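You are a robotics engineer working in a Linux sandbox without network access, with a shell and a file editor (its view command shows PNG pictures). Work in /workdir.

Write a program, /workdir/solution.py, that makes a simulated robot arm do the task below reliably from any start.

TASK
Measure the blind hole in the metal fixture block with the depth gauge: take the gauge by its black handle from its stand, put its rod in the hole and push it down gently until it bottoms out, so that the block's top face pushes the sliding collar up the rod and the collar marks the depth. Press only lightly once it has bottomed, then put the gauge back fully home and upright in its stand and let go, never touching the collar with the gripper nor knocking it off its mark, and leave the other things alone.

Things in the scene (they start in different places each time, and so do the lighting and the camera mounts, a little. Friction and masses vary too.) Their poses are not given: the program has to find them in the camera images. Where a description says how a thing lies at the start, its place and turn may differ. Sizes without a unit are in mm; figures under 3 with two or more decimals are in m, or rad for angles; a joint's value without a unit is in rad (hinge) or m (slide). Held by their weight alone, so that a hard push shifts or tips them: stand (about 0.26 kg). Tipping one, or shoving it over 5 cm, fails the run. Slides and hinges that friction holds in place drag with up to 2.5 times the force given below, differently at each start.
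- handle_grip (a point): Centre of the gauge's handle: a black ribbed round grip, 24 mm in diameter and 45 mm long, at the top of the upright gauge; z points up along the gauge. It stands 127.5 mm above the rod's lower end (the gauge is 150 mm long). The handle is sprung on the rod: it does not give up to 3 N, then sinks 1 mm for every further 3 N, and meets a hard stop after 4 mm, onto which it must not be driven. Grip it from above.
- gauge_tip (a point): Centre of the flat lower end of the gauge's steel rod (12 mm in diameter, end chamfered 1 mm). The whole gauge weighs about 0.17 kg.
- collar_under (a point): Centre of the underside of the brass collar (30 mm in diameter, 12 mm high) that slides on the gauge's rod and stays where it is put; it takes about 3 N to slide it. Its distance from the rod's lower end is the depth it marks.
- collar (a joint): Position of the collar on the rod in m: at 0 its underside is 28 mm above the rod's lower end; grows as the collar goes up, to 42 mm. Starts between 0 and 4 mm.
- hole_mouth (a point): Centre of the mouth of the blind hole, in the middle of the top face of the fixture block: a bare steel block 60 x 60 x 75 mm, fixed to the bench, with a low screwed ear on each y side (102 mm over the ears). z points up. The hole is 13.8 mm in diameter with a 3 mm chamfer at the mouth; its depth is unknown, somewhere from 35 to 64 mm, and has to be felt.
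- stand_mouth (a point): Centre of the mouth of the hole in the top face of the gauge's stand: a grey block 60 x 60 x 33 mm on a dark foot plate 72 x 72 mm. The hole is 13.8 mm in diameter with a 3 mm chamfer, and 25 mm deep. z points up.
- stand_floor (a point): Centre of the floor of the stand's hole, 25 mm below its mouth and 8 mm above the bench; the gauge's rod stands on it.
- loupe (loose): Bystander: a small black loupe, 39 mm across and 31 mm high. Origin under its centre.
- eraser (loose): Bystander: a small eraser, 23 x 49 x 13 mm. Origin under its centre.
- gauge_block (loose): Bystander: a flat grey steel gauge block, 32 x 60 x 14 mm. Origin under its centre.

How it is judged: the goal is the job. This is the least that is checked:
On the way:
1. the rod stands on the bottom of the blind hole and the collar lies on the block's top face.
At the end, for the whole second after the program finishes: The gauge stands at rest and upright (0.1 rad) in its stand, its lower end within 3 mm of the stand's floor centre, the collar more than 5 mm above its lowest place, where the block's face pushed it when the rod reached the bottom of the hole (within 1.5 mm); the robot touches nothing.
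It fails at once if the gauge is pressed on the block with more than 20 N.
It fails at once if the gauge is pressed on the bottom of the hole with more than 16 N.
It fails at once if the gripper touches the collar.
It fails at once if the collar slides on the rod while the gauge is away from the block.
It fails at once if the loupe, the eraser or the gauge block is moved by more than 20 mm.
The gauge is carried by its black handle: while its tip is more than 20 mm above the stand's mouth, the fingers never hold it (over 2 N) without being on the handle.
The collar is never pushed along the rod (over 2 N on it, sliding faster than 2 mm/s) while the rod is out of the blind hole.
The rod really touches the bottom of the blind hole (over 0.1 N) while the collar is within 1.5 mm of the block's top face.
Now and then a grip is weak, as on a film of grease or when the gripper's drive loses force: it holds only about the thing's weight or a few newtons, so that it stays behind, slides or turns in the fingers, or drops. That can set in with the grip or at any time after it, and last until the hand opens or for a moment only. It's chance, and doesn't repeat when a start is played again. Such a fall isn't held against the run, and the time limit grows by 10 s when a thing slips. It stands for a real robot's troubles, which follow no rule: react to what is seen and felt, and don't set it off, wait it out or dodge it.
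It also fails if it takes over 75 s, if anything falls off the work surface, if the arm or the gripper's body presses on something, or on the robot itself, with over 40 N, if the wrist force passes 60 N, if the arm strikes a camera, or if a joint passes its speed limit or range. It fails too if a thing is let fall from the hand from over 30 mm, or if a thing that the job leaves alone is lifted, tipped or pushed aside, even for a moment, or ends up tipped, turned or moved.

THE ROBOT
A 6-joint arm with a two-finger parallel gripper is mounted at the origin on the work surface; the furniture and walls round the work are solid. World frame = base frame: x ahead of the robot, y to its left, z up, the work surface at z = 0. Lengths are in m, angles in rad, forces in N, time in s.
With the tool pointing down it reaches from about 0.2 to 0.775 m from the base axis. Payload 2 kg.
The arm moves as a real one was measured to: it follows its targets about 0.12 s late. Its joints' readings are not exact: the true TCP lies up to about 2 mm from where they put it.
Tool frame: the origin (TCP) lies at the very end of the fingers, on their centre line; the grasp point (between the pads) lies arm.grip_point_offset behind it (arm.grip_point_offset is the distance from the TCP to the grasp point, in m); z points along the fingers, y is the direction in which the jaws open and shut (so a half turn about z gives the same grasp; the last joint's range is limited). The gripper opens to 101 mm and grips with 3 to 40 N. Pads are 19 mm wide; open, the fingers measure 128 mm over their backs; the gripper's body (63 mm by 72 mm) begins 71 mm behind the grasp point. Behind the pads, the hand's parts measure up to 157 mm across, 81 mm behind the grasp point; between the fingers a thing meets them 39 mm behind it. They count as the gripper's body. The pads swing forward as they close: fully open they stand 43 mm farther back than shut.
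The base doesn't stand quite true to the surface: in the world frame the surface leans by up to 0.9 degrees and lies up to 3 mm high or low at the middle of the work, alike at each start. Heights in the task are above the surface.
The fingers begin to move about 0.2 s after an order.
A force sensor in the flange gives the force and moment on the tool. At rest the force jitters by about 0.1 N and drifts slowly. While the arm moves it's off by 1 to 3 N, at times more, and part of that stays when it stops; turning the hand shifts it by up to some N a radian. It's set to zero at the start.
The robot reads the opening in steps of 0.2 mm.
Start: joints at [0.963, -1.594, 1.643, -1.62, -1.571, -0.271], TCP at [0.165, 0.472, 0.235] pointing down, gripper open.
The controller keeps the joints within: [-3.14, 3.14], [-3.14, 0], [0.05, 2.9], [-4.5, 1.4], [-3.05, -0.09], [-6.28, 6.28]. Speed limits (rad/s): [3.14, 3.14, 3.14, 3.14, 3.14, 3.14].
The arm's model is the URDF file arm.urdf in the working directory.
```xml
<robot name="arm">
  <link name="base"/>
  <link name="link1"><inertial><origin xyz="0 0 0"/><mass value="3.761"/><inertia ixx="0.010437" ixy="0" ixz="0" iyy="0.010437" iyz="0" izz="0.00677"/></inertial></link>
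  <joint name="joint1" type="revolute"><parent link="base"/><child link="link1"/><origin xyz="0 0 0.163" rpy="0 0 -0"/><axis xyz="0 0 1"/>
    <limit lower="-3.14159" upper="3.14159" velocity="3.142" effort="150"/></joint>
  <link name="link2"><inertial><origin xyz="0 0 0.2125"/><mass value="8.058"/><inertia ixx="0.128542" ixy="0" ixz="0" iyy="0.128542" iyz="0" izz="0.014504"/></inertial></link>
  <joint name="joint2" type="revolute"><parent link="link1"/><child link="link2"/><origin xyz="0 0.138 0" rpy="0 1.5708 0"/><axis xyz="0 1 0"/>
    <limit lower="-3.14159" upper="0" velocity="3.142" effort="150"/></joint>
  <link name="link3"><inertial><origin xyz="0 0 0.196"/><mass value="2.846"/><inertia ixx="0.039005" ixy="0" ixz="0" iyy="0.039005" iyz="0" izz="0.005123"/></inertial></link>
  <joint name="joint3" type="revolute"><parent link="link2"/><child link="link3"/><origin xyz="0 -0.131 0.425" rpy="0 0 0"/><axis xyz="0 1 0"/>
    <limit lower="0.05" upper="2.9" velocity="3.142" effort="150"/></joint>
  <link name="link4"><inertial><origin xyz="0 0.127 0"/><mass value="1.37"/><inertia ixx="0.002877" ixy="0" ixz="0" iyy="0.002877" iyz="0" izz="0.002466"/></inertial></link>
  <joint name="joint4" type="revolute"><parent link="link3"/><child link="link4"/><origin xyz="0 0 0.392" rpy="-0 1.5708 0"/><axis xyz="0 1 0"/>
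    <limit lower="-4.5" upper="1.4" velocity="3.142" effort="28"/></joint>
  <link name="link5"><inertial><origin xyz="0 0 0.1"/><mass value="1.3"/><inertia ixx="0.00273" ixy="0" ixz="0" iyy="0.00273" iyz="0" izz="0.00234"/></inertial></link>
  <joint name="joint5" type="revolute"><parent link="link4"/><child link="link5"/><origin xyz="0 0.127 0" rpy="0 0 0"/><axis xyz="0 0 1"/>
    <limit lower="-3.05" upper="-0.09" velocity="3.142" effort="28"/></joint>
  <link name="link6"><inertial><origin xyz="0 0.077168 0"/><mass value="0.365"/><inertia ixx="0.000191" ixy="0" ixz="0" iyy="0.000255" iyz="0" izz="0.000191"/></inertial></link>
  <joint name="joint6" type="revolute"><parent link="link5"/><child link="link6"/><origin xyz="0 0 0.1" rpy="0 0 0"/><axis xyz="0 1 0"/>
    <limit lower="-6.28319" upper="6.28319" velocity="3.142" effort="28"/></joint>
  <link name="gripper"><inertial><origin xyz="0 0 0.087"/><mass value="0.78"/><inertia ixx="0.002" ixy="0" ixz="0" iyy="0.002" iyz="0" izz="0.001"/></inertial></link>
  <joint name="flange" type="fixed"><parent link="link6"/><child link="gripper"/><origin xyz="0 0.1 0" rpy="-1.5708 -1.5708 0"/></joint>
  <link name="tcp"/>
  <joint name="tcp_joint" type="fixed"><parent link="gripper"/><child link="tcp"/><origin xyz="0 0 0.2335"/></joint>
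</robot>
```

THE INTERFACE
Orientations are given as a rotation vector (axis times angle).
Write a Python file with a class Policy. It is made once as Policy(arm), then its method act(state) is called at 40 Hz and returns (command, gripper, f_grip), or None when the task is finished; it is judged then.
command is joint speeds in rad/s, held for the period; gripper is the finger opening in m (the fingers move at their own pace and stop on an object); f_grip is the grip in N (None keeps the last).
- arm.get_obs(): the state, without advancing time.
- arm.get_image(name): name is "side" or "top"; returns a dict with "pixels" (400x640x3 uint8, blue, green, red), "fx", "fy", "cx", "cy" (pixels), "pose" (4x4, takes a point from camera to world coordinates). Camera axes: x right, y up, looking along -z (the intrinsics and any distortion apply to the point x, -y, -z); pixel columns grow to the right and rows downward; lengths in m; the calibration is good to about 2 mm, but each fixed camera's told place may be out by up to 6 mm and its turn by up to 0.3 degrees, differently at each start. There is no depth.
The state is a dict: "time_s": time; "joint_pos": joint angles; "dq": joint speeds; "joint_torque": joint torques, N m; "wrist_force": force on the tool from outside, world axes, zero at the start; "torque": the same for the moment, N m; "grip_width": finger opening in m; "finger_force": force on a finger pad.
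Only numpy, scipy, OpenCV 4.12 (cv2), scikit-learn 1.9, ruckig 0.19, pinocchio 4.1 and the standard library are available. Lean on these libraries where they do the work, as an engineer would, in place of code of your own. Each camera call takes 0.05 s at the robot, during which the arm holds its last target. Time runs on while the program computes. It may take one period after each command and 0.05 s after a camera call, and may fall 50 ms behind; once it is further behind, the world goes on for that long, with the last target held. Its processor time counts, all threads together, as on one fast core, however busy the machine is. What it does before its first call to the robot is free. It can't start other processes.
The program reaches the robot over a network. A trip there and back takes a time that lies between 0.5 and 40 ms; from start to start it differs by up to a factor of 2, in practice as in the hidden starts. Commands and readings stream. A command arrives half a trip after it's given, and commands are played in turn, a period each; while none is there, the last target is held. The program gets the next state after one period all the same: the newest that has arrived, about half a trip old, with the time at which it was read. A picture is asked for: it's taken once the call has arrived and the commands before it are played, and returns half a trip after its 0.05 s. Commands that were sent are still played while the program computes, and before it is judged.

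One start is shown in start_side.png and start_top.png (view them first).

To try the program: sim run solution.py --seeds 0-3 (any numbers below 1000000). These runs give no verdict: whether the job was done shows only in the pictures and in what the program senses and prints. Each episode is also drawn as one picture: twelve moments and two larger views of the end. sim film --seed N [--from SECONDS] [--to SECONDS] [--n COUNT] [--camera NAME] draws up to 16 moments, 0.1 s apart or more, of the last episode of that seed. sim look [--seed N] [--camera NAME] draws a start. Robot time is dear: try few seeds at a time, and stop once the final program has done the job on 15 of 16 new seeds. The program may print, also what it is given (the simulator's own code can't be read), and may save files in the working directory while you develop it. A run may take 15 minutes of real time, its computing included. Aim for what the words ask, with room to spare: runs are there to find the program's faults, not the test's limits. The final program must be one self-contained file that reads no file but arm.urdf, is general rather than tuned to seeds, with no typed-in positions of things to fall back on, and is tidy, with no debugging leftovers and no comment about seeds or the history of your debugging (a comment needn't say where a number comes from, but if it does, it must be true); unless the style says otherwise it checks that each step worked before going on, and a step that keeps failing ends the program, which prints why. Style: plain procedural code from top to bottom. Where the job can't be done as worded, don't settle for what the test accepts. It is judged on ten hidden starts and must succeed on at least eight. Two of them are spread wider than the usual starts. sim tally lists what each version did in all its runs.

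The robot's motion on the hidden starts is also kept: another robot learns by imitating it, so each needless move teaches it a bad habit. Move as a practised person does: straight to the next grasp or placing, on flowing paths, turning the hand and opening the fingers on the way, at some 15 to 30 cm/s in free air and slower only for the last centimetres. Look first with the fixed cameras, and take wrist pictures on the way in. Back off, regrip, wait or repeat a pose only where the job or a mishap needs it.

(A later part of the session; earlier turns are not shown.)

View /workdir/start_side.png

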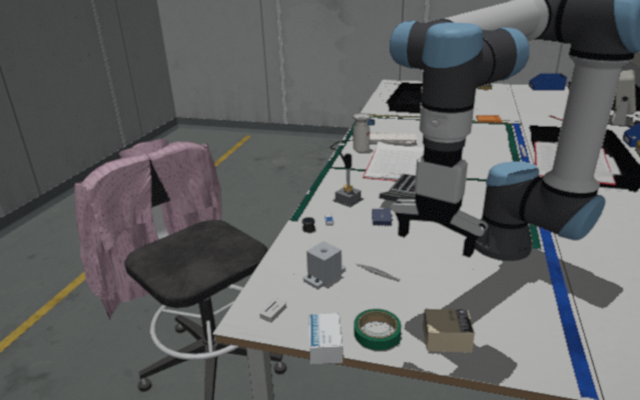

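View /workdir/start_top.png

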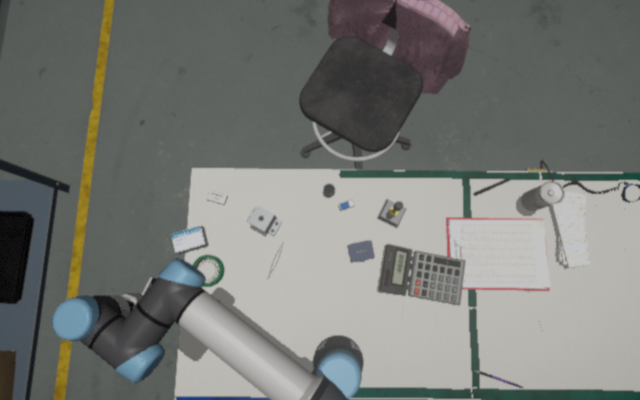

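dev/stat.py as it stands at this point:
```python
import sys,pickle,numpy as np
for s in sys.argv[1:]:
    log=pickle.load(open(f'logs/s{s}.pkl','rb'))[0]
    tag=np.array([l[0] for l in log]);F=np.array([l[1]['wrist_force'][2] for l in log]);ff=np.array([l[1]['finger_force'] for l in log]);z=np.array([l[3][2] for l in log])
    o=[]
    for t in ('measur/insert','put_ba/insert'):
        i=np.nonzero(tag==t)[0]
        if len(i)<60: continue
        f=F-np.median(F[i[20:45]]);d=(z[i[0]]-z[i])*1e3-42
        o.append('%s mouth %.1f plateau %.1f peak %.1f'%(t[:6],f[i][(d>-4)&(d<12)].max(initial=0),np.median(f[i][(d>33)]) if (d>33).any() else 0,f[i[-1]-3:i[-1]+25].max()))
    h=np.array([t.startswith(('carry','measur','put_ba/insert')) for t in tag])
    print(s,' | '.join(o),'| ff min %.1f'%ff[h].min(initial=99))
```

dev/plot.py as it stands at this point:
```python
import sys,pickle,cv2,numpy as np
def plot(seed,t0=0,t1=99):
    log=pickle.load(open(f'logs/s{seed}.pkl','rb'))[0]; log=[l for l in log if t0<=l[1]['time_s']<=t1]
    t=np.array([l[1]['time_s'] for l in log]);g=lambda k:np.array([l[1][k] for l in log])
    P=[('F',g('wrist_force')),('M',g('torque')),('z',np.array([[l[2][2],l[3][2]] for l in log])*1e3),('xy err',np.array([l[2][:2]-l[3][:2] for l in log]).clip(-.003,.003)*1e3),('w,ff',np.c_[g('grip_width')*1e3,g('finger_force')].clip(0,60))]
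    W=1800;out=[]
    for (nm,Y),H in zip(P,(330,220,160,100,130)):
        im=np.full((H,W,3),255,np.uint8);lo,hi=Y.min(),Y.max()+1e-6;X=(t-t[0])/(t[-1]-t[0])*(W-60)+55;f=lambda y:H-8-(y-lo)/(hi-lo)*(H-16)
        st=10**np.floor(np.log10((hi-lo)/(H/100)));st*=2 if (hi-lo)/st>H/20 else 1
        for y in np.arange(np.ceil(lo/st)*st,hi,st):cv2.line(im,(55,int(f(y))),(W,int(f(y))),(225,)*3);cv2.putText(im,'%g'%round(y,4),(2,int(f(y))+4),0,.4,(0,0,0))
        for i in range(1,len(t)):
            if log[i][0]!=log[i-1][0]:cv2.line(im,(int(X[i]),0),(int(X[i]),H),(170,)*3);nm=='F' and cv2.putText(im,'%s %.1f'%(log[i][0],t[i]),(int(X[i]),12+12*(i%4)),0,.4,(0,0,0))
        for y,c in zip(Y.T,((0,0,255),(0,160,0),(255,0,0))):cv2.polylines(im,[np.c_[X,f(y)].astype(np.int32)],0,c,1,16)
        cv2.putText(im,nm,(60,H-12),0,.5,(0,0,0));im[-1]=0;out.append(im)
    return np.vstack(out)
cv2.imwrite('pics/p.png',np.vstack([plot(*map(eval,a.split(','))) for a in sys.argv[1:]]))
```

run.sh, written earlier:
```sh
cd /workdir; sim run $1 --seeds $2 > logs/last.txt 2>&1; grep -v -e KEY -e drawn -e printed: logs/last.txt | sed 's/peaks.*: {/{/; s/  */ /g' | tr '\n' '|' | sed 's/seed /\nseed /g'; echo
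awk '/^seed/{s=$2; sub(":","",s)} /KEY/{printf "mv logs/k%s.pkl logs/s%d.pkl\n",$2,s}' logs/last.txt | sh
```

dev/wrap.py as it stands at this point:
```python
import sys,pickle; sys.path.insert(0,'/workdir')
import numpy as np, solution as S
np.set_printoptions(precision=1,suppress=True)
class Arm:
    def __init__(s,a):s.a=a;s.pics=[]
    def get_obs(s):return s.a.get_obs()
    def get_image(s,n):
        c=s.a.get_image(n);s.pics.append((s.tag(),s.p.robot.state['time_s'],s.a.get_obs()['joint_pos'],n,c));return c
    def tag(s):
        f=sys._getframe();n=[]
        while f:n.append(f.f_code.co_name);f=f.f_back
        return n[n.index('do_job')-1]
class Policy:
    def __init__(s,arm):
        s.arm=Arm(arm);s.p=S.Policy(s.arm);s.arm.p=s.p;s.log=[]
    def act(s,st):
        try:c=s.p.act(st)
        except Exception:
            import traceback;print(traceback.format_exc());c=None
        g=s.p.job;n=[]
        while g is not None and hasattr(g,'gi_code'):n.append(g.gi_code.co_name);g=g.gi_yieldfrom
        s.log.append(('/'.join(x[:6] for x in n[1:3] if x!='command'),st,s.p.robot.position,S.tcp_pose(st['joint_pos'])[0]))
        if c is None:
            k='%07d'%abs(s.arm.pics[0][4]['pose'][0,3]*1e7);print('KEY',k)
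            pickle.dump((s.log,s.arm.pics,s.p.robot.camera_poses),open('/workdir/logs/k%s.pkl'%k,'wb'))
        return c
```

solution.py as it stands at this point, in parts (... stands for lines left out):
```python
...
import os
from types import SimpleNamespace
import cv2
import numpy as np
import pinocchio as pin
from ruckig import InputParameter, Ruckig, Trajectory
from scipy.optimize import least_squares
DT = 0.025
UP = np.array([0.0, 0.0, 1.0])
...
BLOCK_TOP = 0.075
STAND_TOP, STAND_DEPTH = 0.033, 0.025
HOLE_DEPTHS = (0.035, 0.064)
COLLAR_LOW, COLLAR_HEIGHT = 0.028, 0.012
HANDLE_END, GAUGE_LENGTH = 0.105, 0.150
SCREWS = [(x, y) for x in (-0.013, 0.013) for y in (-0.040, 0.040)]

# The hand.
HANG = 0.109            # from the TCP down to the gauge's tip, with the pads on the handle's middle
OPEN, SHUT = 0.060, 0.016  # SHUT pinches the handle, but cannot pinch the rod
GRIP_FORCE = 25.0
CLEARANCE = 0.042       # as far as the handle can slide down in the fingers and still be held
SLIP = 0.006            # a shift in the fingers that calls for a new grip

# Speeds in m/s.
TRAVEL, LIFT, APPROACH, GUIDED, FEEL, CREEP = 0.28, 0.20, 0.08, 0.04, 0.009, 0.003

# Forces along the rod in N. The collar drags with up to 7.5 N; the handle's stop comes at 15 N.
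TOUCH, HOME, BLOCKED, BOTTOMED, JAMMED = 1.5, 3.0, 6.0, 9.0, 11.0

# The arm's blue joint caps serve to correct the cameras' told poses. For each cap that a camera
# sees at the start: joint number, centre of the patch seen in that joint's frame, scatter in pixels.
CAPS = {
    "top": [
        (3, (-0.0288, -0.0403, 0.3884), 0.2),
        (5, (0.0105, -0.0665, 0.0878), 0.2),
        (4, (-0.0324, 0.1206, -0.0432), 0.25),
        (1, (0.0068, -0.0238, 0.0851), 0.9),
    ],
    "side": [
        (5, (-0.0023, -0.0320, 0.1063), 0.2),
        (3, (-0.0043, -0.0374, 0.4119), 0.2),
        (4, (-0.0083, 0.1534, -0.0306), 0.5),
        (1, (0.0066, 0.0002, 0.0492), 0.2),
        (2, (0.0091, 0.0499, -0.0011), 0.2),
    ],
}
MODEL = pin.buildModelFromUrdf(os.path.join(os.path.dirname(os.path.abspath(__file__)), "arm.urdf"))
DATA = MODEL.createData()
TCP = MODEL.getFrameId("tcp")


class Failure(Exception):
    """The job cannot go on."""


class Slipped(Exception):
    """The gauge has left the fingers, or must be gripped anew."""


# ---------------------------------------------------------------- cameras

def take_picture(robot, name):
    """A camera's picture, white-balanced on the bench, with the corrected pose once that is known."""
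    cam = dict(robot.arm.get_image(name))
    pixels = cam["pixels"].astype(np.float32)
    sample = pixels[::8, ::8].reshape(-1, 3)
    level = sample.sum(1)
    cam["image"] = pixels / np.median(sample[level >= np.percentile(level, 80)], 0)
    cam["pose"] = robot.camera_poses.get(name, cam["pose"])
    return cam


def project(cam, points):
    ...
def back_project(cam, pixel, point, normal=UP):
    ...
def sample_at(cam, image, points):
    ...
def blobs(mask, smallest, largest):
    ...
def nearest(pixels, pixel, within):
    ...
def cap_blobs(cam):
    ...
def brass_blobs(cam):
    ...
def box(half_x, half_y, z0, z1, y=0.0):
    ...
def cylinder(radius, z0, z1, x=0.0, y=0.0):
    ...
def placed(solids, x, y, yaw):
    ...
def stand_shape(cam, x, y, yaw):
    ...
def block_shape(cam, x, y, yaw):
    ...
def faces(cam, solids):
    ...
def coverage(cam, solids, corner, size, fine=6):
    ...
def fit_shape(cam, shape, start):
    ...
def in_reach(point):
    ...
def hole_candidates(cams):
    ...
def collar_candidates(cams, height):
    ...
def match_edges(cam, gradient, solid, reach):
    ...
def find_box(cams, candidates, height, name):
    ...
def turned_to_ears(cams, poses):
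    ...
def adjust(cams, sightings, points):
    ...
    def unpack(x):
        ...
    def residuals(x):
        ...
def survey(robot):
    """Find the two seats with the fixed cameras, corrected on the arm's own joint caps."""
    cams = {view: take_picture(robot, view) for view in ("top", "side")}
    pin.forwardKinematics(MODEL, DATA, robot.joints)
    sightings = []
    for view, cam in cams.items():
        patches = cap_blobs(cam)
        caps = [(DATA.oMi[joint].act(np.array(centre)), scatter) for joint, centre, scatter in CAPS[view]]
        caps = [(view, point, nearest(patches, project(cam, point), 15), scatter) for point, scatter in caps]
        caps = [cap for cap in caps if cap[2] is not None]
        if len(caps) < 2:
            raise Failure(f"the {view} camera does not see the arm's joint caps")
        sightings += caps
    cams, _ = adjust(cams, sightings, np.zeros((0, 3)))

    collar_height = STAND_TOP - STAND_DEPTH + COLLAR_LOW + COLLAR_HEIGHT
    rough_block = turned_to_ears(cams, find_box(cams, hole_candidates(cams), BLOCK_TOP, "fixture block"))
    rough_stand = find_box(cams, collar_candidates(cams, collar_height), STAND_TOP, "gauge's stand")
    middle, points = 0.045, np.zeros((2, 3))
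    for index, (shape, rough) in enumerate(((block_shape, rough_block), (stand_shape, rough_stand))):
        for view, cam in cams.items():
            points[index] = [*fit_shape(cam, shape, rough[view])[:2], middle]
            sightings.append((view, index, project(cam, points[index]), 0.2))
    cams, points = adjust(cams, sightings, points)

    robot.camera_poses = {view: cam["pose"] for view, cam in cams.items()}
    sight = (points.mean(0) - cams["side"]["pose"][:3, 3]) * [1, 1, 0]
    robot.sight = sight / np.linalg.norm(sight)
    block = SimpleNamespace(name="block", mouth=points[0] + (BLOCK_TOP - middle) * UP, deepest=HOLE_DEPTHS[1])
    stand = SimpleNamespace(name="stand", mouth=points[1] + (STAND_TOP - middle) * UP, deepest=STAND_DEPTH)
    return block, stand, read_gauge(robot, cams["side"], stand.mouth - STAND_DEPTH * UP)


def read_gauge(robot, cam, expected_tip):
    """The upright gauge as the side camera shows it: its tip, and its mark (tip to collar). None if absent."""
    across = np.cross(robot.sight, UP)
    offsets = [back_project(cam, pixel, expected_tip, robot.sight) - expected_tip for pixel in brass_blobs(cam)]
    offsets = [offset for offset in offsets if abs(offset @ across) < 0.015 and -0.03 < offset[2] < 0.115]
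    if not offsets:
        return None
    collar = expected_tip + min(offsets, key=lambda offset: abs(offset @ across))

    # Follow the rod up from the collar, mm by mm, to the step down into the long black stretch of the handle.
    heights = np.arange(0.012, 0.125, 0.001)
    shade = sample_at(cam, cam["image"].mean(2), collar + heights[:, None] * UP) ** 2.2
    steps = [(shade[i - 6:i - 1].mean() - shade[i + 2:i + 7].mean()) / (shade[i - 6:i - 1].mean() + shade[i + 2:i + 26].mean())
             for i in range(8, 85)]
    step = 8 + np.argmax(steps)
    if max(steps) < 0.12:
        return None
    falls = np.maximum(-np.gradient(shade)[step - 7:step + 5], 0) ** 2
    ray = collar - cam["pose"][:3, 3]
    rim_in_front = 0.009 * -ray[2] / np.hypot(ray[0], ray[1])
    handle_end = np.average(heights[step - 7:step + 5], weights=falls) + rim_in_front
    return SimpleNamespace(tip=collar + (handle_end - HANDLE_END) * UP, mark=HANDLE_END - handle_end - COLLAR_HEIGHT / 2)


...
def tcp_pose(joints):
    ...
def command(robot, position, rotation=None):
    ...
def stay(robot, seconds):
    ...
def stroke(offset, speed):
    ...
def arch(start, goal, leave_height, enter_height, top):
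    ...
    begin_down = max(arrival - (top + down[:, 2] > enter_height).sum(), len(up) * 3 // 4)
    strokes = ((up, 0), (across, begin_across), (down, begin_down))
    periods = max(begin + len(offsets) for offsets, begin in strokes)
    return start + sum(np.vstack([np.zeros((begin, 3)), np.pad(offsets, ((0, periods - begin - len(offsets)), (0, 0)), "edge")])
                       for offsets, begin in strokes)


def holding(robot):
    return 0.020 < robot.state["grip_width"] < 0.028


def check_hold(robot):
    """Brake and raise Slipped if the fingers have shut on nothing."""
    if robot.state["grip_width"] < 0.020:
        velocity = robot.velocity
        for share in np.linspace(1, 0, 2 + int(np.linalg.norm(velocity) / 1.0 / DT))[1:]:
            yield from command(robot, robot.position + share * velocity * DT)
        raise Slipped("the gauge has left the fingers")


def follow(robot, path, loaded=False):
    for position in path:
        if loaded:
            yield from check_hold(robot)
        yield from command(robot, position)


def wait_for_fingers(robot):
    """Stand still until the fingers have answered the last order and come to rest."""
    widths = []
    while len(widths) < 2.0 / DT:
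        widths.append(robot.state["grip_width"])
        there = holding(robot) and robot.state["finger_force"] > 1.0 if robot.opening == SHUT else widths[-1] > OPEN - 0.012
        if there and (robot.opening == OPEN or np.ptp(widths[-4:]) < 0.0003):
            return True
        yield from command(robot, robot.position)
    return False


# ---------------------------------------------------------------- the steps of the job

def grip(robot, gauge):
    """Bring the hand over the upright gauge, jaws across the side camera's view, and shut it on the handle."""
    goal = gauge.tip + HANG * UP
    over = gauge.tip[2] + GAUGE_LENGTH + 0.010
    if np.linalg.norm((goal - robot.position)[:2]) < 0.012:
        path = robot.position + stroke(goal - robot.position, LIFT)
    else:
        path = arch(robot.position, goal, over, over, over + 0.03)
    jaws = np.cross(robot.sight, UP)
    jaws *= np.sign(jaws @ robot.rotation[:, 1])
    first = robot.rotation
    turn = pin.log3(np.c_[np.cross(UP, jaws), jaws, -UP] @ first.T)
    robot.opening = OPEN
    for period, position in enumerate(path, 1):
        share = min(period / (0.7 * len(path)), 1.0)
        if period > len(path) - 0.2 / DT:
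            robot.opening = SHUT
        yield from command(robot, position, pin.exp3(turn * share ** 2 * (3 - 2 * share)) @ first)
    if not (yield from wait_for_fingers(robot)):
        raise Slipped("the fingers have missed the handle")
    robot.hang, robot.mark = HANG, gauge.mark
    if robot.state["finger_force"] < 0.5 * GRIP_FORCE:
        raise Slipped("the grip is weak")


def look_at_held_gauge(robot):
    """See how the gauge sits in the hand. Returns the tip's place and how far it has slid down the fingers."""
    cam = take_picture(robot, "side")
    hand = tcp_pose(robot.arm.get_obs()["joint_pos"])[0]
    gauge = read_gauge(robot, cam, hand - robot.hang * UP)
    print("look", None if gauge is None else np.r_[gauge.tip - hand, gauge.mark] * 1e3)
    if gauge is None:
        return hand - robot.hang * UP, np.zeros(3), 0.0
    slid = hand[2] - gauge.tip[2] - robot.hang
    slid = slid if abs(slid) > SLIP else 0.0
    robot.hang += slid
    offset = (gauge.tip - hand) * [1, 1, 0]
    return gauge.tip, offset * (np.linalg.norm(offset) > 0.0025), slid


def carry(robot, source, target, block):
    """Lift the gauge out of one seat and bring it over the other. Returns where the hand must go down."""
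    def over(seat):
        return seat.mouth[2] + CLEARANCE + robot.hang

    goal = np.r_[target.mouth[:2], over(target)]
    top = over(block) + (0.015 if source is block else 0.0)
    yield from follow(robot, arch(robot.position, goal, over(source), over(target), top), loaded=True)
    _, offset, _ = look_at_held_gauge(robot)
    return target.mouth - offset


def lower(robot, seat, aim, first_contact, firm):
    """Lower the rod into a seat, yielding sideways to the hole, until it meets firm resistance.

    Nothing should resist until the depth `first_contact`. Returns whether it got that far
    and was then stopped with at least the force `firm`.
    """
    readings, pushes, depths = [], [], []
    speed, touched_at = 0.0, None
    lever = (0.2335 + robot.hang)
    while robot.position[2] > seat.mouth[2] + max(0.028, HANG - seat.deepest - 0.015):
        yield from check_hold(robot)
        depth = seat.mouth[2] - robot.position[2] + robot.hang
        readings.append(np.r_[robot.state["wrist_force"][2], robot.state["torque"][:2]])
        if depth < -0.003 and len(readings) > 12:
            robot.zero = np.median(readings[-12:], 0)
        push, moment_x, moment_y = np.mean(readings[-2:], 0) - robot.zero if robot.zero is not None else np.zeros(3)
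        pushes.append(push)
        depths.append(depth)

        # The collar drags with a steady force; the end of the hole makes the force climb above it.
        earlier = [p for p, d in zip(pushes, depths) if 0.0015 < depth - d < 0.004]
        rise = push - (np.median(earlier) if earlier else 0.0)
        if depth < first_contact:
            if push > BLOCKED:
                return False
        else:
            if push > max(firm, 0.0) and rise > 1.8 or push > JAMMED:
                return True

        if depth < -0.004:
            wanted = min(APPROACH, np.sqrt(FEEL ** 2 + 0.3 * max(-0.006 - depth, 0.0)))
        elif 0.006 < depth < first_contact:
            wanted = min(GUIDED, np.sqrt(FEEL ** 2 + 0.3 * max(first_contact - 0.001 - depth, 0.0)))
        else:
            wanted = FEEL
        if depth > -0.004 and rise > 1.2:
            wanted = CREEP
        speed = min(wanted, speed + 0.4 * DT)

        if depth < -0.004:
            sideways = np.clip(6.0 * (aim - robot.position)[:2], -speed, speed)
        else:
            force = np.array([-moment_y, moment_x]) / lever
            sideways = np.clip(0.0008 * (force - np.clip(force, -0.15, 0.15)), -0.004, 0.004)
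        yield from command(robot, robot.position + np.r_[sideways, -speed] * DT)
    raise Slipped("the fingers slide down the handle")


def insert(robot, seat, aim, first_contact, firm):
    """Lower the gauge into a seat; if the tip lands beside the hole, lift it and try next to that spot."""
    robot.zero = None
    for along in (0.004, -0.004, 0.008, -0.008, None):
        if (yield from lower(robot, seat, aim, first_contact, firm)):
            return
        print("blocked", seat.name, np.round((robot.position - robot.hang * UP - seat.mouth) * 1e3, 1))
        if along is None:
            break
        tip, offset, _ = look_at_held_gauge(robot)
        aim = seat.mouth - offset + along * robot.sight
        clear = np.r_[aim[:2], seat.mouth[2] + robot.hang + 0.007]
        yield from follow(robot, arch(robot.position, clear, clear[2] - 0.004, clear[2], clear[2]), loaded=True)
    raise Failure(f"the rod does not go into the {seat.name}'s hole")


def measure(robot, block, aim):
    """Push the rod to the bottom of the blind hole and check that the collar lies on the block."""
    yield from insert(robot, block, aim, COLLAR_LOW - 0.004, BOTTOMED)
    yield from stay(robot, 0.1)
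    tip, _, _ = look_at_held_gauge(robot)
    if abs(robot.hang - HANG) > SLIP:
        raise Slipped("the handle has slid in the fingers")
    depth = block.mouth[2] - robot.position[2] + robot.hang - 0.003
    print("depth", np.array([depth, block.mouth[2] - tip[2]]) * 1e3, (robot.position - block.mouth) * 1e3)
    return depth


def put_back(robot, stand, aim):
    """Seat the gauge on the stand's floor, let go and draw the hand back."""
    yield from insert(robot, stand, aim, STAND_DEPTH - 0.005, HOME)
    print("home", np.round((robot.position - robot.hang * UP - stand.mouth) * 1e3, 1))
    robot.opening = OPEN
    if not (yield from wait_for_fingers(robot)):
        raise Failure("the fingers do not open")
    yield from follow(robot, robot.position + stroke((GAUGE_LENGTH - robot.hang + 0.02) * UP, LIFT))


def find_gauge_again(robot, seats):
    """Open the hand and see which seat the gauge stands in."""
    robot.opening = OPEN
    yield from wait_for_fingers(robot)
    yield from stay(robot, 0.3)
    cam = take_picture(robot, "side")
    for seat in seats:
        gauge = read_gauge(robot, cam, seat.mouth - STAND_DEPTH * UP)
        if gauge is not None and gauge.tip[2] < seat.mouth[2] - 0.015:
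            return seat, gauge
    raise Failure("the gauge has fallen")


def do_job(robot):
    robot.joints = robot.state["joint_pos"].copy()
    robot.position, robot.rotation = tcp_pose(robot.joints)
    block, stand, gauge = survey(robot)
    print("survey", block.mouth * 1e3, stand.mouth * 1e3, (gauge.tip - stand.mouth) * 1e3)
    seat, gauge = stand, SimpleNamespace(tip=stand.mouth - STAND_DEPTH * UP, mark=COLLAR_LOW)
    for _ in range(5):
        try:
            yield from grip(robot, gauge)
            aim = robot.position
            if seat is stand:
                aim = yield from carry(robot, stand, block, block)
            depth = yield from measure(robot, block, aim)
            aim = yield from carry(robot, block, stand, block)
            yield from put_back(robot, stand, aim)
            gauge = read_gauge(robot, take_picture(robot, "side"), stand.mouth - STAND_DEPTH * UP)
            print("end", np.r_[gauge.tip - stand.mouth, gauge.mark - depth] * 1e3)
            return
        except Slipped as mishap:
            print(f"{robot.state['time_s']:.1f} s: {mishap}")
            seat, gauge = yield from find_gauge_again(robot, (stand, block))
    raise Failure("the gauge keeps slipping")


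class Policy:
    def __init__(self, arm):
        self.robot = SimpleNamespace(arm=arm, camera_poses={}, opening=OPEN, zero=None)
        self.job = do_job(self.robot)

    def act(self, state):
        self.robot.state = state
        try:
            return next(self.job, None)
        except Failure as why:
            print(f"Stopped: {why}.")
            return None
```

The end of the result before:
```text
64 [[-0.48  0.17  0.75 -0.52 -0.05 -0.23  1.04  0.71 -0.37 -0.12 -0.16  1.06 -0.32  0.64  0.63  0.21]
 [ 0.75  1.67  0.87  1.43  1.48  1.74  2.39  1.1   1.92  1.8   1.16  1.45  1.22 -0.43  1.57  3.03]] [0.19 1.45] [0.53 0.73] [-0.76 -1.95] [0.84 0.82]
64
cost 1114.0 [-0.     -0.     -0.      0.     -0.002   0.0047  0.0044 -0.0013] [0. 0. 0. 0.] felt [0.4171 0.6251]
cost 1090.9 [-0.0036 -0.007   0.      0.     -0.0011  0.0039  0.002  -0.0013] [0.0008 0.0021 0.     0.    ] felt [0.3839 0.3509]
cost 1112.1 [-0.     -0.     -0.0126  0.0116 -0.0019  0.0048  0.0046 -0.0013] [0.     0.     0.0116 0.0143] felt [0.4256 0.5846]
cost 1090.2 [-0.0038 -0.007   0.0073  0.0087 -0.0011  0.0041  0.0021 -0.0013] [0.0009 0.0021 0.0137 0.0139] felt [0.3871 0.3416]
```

```bash
cd /workdir; sed -i '$d' dev/ba2.py; cat >> dev/ba2.py <<'E'
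x=solve(np.array([.01,.01,1e-6,1e-6]))
pin.forwardKinematics(MODEL,DATA,np.array([0.9627,-1.5939,1.6434,-1.6203,-1.5708,-0.2713]))
P=iter(x[:27].reshape(9,3));t='CAPS = {\n'
for n in CAPS:
    t+='    "%s": [\n'%n+''.join('        (%d, (%.4f, %.4f, %.4f), %g),\n'%(j,*DATA.oMi[j].actInv(next(P)),s) for j,_,s in CAPS[n])+'    ],\n'
t+='}\nFOCAL_SCALE = {"top": %.4f, "side": %.4f}  # calibrated focal length over the told one\n'%(1+x[27],1+x[28]);print(t)
s=open('solution.py').read();a=s.index('CAPS = {');b=s.index('\nMODEL =')
s=s[:a]+t+s[b:]
s=s.replace('''    cam["pose"] = robot.camera_poses''','''    cam["fx"], cam["fy"] = cam["fx"] * FOCAL_SCALE[name], cam["fy"] * FOCAL_SCALE[name]
    cam["pose"] = robot.camera_poses''')
open('solution.py','w').write(s)
E
OMP_NUM_THREADS=1 python dev/ba2.py; OMP_NUM_THREADS=1 python dev/gather.py
```

```text
64
cost 1090.9 [-0.0036 -0.007   0.      0.     -0.0011  0.0039  0.002  -0.0013] [0.0008 0.0021 0.     0.    ] felt [0.3839 0.3509]
CAPS = {
    "top": [
        (3, (-0.0259, -0.0393, 0.3896), 0.2),
        (5, (0.0079, -0.0624, 0.0900), 0.2),
        (4, (-0.0263, 0.1238, -0.0416), 0.25),
        (1, (0.0084, -0.0254, 0.1080), 0.9),
    ],
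    "side": [
        (5, (-0.0046, -0.0341, 0.1076), 0.2),
        (3, (-0.0070, -0.0345, 0.4136), 0.2),
        (4, (-0.0084, 0.1490, -0.0421), 0.5),
        (1, (0.0067, 0.0035, 0.0512), 0.2),
        (2, (0.0087, 0.0534, 0.0004), 0.2),
    ],
}
FOCAL_SCALE = {"top": 0.9964, "side": 0.9930}  # calibrated focal length over the told one

64 [[-1.03  0.37  0.57  0.04 -0.73 -0.    0.37  0.58 -0.22  0.1   0.1   0.07 -0.1  -0.64 -0.12 -0.2 ]
 [-0.68  0.3  -0.4  -0.09 -0.19  0.69  0.93 -0.03  0.27  0.6   0.37  0.2  -0.23 -1.28  0.13  1.62]] [-0.05  0.14] [0.44 0.65] [-0.82 -1.86] [0.89 0.86]
```

```bash
cd /workdir; python - <<'E'
s=open('solution.py').read()
s=s.replace('''SLIP = 0.006            # a shift in the fingers that calls for a new grip
''','''SLIP = 0.005            # the least shift along the rod that the side camera shows beyond doubt
FLANGE_TO_TCP = 0.2335
''')
s=s.replace('''TRAVEL, LIFT, APPROACH, GUIDED, FEEL, CREEP = 0.28, 0.20, 0.08, 0.04, 0.009, 0.003''','''TRAVEL, LIFT, APPROACH, GUIDED, FEEL, CREEP = 0.28, 0.20, 0.10, 0.05, 0.009, 0.003''')
s=s.replace('''TOUCH, HOME, BLOCKED, BOTTOMED, JAMMED = 1.5, 3.0, 6.0, 9.0, 11.0''','''TOUCH, LIGHT, BLOCKED, BOTTOMED, JAMMED = 1.6, 3.0, 7.5, 9.0, 11.0''')
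a=s.index('    block = SimpleNamespace(name="block"');b=s.index('def read_gauge')
s=s[:a]+'''    block = SimpleNamespace(name="block", mouth=points[0] + (BLOCK_TOP - middle) * UP, free=COLLAR_LOW - 0.003,
                            shallowest=HOLE_DEPTHS[0], deepest=HOLE_DEPTHS[1], firm=BOTTOMED)
    stand = SimpleNamespace(name="stand", mouth=points[1] + (STAND_TOP - middle) * UP, free=STAND_DEPTH - 0.003,
                            shallowest=STAND_DEPTH - 0.005, deepest=STAND_DEPTH, firm=LIGHT)

    # The gauge is known to be home now, which shows how much this light shifts the handle's edge.
    floor = stand.mouth - STAND_DEPTH * UP
    gauge = read_gauge(robot, cams["side"], floor)
    if gauge is not None and abs(gauge.tip[2] - floor[2]) < SLIP:
        robot.edge_error = gauge.tip[2] - floor[2]
    return block, stand


'''+s[b:]
s=s.replace("weights=falls) + rim_in_front","weights=falls) + rim_in_front - robot.edge_error")
s=s.replace('''    return SimpleNamespace(tip=collar + (handle_end - HANDLE_END) * UP, mark=HANDLE_END - handle_end - COLLAR_HEIGHT / 2)''','''    tip = collar + (handle_end - HANDLE_END) * UP
    if abs((tip - expected_tip) @ across) < 0.003:  # less than that is the reading's own scatter
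        tip[:2] = expected_tip[:2]
    return SimpleNamespace(tip=tip, mark=HANDLE_END - handle_end - COLLAR_HEIGHT / 2)''')
a=s.index('def holding(robot)')
s=s[:a]+'''def check_hold(robot):
    """Brake and raise Mishap if the fingers have shut on nothing."""
    if robot.state["grip_width"] < 0.020:
        velocity = robot.velocity
        for share in np.linspace(1, 0, 2 + int(np.linalg.norm(velocity) / BRAKING / DT))[1:]:
            yield from command(robot, robot.position + share * velocity * DT)
        raise Mishap("the gauge has left the fingers")


def follow(robot, path, loaded=False):
    for position in path:
        if loaded:
            yield from check_hold(robot)
        yield from command(robot, position)


def open_fingers(robot):
    robot.opening = OPEN
    for _ in range(round(2.0 / DT)):
        if robot.state["grip_width"] > OPEN - 0.012:
            return
        yield from command(robot, robot.position)
    raise Failure("the fingers do not open")


# ---------------------------------------------------------------- the steps of the job

def grip(robot, tip):
    """Bring the hand over the upright gauge, jaws across the side camera's view, and shut it on the handle."""
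    goal = tip + HANG * UP
    over = tip[2] + GAUGE_LENGTH + 0.010
    if np.linalg.norm((goal - robot.position)[:2]) < 0.012:
        path = robot.position + stroke(goal - robot.position, LIFT)
    else:
        path = arch(robot.position, goal, over, over, over + 0.03)
    jaws = np.cross(robot.sight, UP)
    jaws *= np.sign(jaws @ robot.rotation[:, 1])
    first = robot.rotation
    turn = pin.log3(np.c_[np.cross(UP, jaws), jaws, -UP] @ first.T)
    for period, position in enumerate(path, 1):
        share = min(period / (0.7 * len(path)), 1.0)
        robot.opening = SHUT if period > len(path) - 0.2 / DT else OPEN
        yield from command(robot, position, pin.exp3(turn * share ** 2 * (3 - 2 * share)) @ first)

    robot.hang, held = HANG, 0
    for _ in range(round(1.2 / DT)):
        on_handle = 0.020 < robot.state["grip_width"] < 0.028
        held = held + 1 if on_handle and robot.state["finger_force"] > 0.5 * GRIP_FORCE else 0
        if held == 3:
            return
        yield from command(robot, robot.position)
    raise Mishap("the fingers have no firm hold of the handle")


def look_at_held_gauge(robot):
    """Note whether the gauge has slid in the fingers. Returns its tip's sideways offset from the TCP."""
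    cam = take_picture(robot, "side")
    hand = tcp_pose(robot.arm.get_obs()["joint_pos"])[0]
    gauge = read_gauge(robot, cam, hand - robot.hang * UP)
    if gauge is None:
        return np.zeros(3)
    if abs(hand[2] - gauge.tip[2] - robot.hang) > SLIP:
        robot.hang = hand[2] - gauge.tip[2]
    return (gauge.tip - hand) * [1, 1, 0]


def tip_depth(robot, seat):
    return seat.mouth[2] - robot.position[2] + robot.hang


def carry(robot, source, target):
    """Lift the gauge out of one seat and bring it over the other. Returns where the hand must go down."""
    leave, enter = (seat.mouth[2] + CLEARANCE + HANG for seat in (source, target))
    path = arch(robot.position, np.r_[target.mouth[:2], enter], leave, enter, max(leave + 0.015, enter))
    yield from follow(robot, path, loaded=True)
    return target.mouth - look_at_held_gauge(robot)


def search_offset(robot, angle):
    """A spiral round the hole's expected place, drawn out along the line of sight, where it is least certain."""
    radius = SEARCH_PITCH * angle / (2 * np.pi)
    return (radius * np.cos(angle) * robot.sight + min(radius, 0.004) * np.sin(angle) * np.cross(robot.sight, UP))[:2]


def lower(robot, seat, aim):
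    """Lower the rod into a seat by feel. Returns True if it came to a firm stop where the bottom may be."""
    readings, pushes, depths = [], [], []
    speed, angle = 0.0, 0.0
    lowest = seat.mouth[2] + max(HANG - seat.deepest - 0.015, COLLAR_HEIGHT + 0.016)
    while robot.position[2] > lowest and angle < 2 * np.pi * SEARCH_RADIUS / SEARCH_PITCH:
        yield from check_hold(robot)
        depth = tip_depth(robot, seat)
        in_air = depth < -0.002
        readings.append(np.r_[robot.state["wrist_force"][2], robot.state["torque"][:2]])
        if in_air:
            robot.tare = np.median(readings[-14:], 0)
        push, moment_x, moment_y = np.mean(readings[-2:], 0) - robot.tare
        pushes.append(push)
        depths.append(depth)

        # The collar drags with a steady force; only the bottom makes the force climb beyond it.
        rise = push - np.median([p for p, d in zip(pushes, depths) if 0.0015 < depth - d < 0.004] or [0.0])
        if depth > seat.shallowest and push > seat.firm and rise > 1.8:
            return True
        if push > (BLOCKED if depth < seat.free else JAMMED):
            return False

        # Quick where nothing can be met, slow at the mouth and wherever the collar or the bottom may touch.
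        wanted = FEEL
        if in_air:
            wanted = min(APPROACH, np.sqrt(FEEL ** 2 + 0.4 * max(-0.004 - depth, 0.0)))
        elif 0.006 < depth < seat.free and push < LIGHT:
            wanted = min(GUIDED, np.sqrt(FEEL ** 2 + 0.4 * max(seat.free - 0.001 - depth, 0.0)))
        elif rise > 1.2 and push > seat.firm - 3.5:
            wanted = CREEP

        if in_air:
            sideways = np.clip(8.0 * (aim - robot.position)[:2], -speed, speed)
        elif depth < 0.006 and push > TOUCH:
            # The tip stands beside the hole: slide it about under a light load until it drops in.
            wanted = max(0.0012 * (LIGHT - push), -0.002)
            along = (search_offset(robot, angle + 0.01) - search_offset(robot, angle)) / 0.01
            turn = FEEL * DT / (np.linalg.norm(along) + 0.0003)
            sideways = (search_offset(robot, angle + turn) - search_offset(robot, angle)) / DT
            angle += turn
        else:
            # Yield to the hole's wall. The moment shows the side load far more finely than the force does.
            load = np.array([-moment_y, moment_x]) / (FLANGE_TO_TCP + robot.hang)
            sideways = np.clip(0.0008 * (load - np.clip(load, -0.15, 0.15)), -0.004, 0.004)
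        speed = min(wanted, speed + 0.5 * DT)
        yield from command(robot, robot.position + np.r_[sideways, -speed] * DT)
    return False


def insert(robot, seat, aim):
    """Get the rod well into a seat, as the side camera confirms. Returns whether it was felt to bottom."""
    for _ in range(3):
        bottomed = yield from lower(robot, seat, aim)
        yield from stay(robot, 0.1)
        aim = seat.mouth - look_at_held_gauge(robot)
        if tip_depth(robot, seat) > 0.012:
            return bottomed
        print(f"The rod has missed the {seat.name}'s hole; lifting it to try again.")
        clear = seat.mouth[2] + robot.hang + 0.015
        yield from follow(robot, arch(robot.position, np.r_[aim[:2], clear], clear - 0.01, clear, clear), loaded=True)
    raise Failure(f"the rod does not go into the {seat.name}'s hole")


def measure(robot, block, aim):
    """Push the rod to the bottom of the blind hole. Returns about the depth that the collar now marks."""
    bottomed = yield from insert(robot, block, aim)
    if abs(robot.hang - HANG) > SLIP:
        raise Mishap("the handle has slid in the fingers")
    if not bottomed:
        raise Mishap("the rod binds in the blind hole")
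    return tip_depth(robot, block) - GIVE


def put_back(robot, stand, aim, depth):
    """Seat the gauge on the stand's floor, let go, draw the hand back and check the result."""
    yield from insert(robot, stand, aim)
    if tip_depth(robot, stand) < stand.shallowest:
        raise Mishap("the rod binds in the stand")
    yield from open_fingers(robot)
    above = stand.mouth[2] - STAND_DEPTH + GAUGE_LENGTH + 0.02
    yield from follow(robot, robot.position + stroke((above - robot.position[2]) * UP, LIFT))

    floor = stand.mouth - STAND_DEPTH * UP
    gauge = read_gauge(robot, take_picture(robot, "side"), floor)
    if gauge is None or gauge.tip[2] > floor[2] + SLIP:
        raise Mishap("the gauge is not seen to be home")
    if gauge.mark < depth - 0.006:
        raise Mishap("the collar has slid off its mark")
    return gauge.mark


def find_gauge_again(robot, seats):
    """Let go, and see which seat the gauge stands in and where its tip is."""
    yield from open_fingers(robot)
    for _ in range(3):
        yield from stay(robot, 0.3)
        cam = take_picture(robot, "side")
        for seat in seats:
            gauge = read_gauge(robot, cam, seat.mouth - STAND_DEPTH * UP)
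            if gauge is not None and 0.012 < seat.mouth[2] - gauge.tip[2] < seat.deepest + 0.008:
                seat.mouth[:2] = gauge.tip[:2]
                return seat, gauge.tip
    raise Failure("the gauge stands neither in its stand nor in the block, and a fallen gauge cannot be gripped from above")


def do_job(robot):
    robot.joints = robot.state["joint_pos"].copy()
    robot.position, robot.rotation = tcp_pose(robot.joints)
    block, stand = survey(robot)
    seat, tip = stand, stand.mouth - STAND_DEPTH * UP
    for _ in range(5):
        try:
            yield from grip(robot, tip)
            aim = robot.position
            if seat is stand:
                aim = yield from carry(robot, stand, block)
            depth = yield from measure(robot, block, aim)
            aim = yield from carry(robot, block, stand)
            mark = yield from put_back(robot, stand, aim, depth)
            print(f"Done: the hole felt {depth * 1000:.0f} mm deep, and the collar is seen at {mark * 1000:.0f} mm.")
            return
        except Mishap as mishap:
            print(f"At {robot.state['time_s']:.1f} s {mishap}; gripping the gauge anew.")
            seat, tip = yield from find_gauge_again(robot, (stand, block))
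    raise Failure("five grips have all ended in a mishap")


class Policy:
    def __init__(self, arm):
        self.robot = SimpleNamespace(arm=arm, camera_poses={}, edge_error=0.0, opening=OPEN)
        self.job = do_job(self.robot)

    def act(self, state):
        self.robot.state = state
        try:
            return next(self.job, None)
        except Failure as why:
            print(f"Stopped: {why}.")
            return None
'''
s=s.replace('''class Slipped(Exception):
    """The gauge has left the fingers, or must be gripped anew."""''','''class Mishap(Exception):
    """Something went wrong that a new grip on the gauge can mend."""''')
s=s.replace('''0.009, 0.003
''','''0.009, 0.003
BRAKING = 1.0           # m/s^2
SEARCH_PITCH, SEARCH_RADIUS = 0.0022, 0.012
''')
s=s.replace('''9.0, 11.0
''','''9.0, 11.0
GIVE = 0.004            # how far the hand sinks beyond the bottom as the handle's spring and the arm yield
''')
open('solution.py','w').write(s)

s=open('dev/wrap.py').read()
s=s.replace("class Arm:",'''_rg=S.read_gauge
def rg(r,c,e):
    g=_rg(r,c,e);print('rd',g and np.r_[g.tip-e,g.mark]*1e3);return g
S.read_gauge=rg
_lo=S.lower
def lo(r,seat,aim):
    b=yield from _lo(r,seat,aim);print(seat.name,b,(r.position-seat.mouth-r.hang*S.UP)*1e3);return b
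S.lower=lo
class Arm:''')
open('dev/wrap.py','w').write(s)
E
sed -i 's/camera_poses={},/camera_poses={},edge_error=0,/' dev/gather.py
sh dev/run.sh dev/wrap.py 102-106,109,17,200;python dev/stat.py 102 103 104 105 106 109 17 200; python dev/plot.py 106 105
```

View /workdir/pics/p.png

```text

seed 102: ran (20.45 s, 0.19 s of it while the program computed)| {'wrist_N': 10.04, 'joint_speed': 0.37}| rd [ 0. 0. -0. 28.2]| rd [ 0. 0. 1.4 30.3]| block True [ -0.2 0.6 -58.7]| rd [ 0. 0. 0.7 55.1]| rd [ 0. 0. 0.2 51. ]| stand True [ 0.1 0. -25.9]| rd [ 0. 0. -0.4 51.4]| rd [ 0. 0. -0.2 50.8]| Done: the hole felt 55 mm deep, and the collar is seen at 51 mm.|
seed 103: ran (20.63 s, 0.27 s of it while the program computed)| {'wrist_N': 10.23, 'joint_speed': 0.38}| rd [ 0. 0. 1.5 27.4]| rd [ 0. 0. -0.2 29. ]| block True [ -0.5 -0.3 -47.1]| rd [ 0. 0. -1. 45.5]| rd [ 0. 0. -0.6 43.1]| stand True [ -0. -0. -26.]| rd [ 0. 0. -0.4 42.9]| rd [ 0. 0. -0.3 42.5]| Done: the hole felt 43 mm deep, and the collar is seen at 42 mm.|
seed 104: ran (19.87 s, 0.3 s of it while the program computed)| {'wrist_N': 8.43, 'joint_speed': 0.35}| rd [ 0. 0. 1.2 27.2]| rd [ 0. 0. 0.5 29.9]| block True [ -0.2 0.2 -53.6]| rd [ 0. 0. 0.4 50.4]| rd [ 0. 0. 0. 48.1]| stand True [ 0. 0. -25.7]| rd [ 0. 0. -0.8 48.8]| rd [ 0. 0. -0.5 48.5]| Done: the hole felt 50 mm deep, and the collar is seen at 48 mm.|
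seed 105: ran (19.81 s, 0.26 s of it while the program computed)| {'wrist_N': 8.38, 'joint_speed': 0.35}| rd [ 0. 0. 0.1 28.1]| rd [ 0. 0. 2.2 28.6]| block True [ -0.1 0.3 -47.8]| rd [ 0. 0. 2.5 43.7]| rd [ 0. 0. 0.6 41.6]| stand True [ 0. 0. -25.9]| rd [ 0. 0. -0.1 40.1]| rd [ 0. 0. 0.5 39.3]| Done: the hole felt 44 mm deep, and the collar is seen at 39 mm.|
seed 106: ran (23.02 s, 0.24 s of it while the program computed)| {'wrist_N': 10.54, 'joint_speed': 0.39}| rd [ 0. 0. 1. 30.3]| rd [ 0. 0. -0.8 30.9]| block True [ -0.6 0.2 -65.8]| rd [ 0. 0. -1. 65.2]| rd [ 0. 0. -0.6 62.9]| stand True [ -0. -0. -26.]| rd [ 0. 0. 0.3 62.7]| rd [ 0. 0. -0.6 62.6]| Done: the hole felt 62 mm deep, and the collar is seen at 63 mm.|
seed 109: ran (22.2 s, 0.34 s of it while the program computed)| {'wrist_N': 9.29, 'joint_speed': 0.38}| rd [ 0. 0. 1.3 30. ]| rd [ 0. 0. -1.3 31.6]| block True [ -0.4 -0.1 -51.5]| rd [ 0. 0. -2.3 51.8]| rd [ 0. 0. -0.6 50.4]| stand True [ -0. -0. -26.]| rd [ 0. 0. -0.5 49.8]| rd [ 0. 0. 0.3 48.5]| Done: the hole felt 47 mm deep, and the collar is seen at 49 mm.|
seed 17: ran (19.99 s, 0.17 s of it while the program computed)| {'wrist_N': 9.06, 'joint_speed': 0.35}| rd [ 0. 0. 0.8 28.3]| rd [ 0. 0. 1.8 29.1]| block True [ -0.4 0.5 -50.9]| rd [ 0. 0. 1.3 47.2]| rd [ 0. 0. 0.7 45.7]| stand True [ 0. 0. -25.9]| rd [ 0. 0. -0.3 46.9]| rd [ 0. 0. -0.3 46.6]| Done: the hole felt 47 mm deep, and the collar is seen at 47 mm.|
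seed 200: ran (21.67 s, 0.28 s of it while the program computed)| {'wrist_N': 10.43, 'joint_speed': 0.35}| rd [ 0. 0. 0.8 26.7]| rd [ 0. 0. 1.5 28.5]| block True [ -0.7 0.4 -63.2]| rd [ 0. 0. 1.5 59.5]| rd [ 0. 0. 0.3 56.5]| stand True [ -0. 0. -26.]| rd [ 0. 0. -0.6 57. ]| rd [ 0. 0. -0.3 56.8]| Done: the hole felt 59 mm deep, and the collar is seen at 57 mm.|8 run|
102 measur mouth 0.8 plateau 7.3 peak 11.8 | put_ba mouth 0.5 plateau 0.0 peak 6.6 | ff min 23.1
103 measur mouth 0.9 plateau 7.4 peak 12.2 | put_ba mouth 0.7 plateau 0.0 peak 7.0 | ff min 23.2
104 measur mouth 0.5 plateau 4.9 peak 10.2 | put_ba mouth 1.0 plateau 0.0 peak 6.6 | ff min 23.1
105 measur mouth 0.8 plateau 4.2 peak 10.4 | put_ba mouth 0.6 plateau 0.0 peak 6.8 | ff min 23.4
106 measur mouth 2.3 plateau 7.8 peak 12.5 | put_ba mouth 0.8 plateau 0.0 peak 6.8 | ff min 23.2
109 measur mouth 1.0 plateau 6.7 peak 11.8 | put_ba mouth 0.7 plateau 0.0 peak 7.0 | ff min 23.2
17 measur mouth 0.7 plateau 6.6 peak 11.4 | put_ba mouth 1.0 plateau 0.0 peak 6.8 | ff min 23.0
200 measur mouth 1.1 plateau 7.5 peak 11.9 | put_ba mouth 0.6 plateau 0.0 peak 6.6 | ff min 23.2
```

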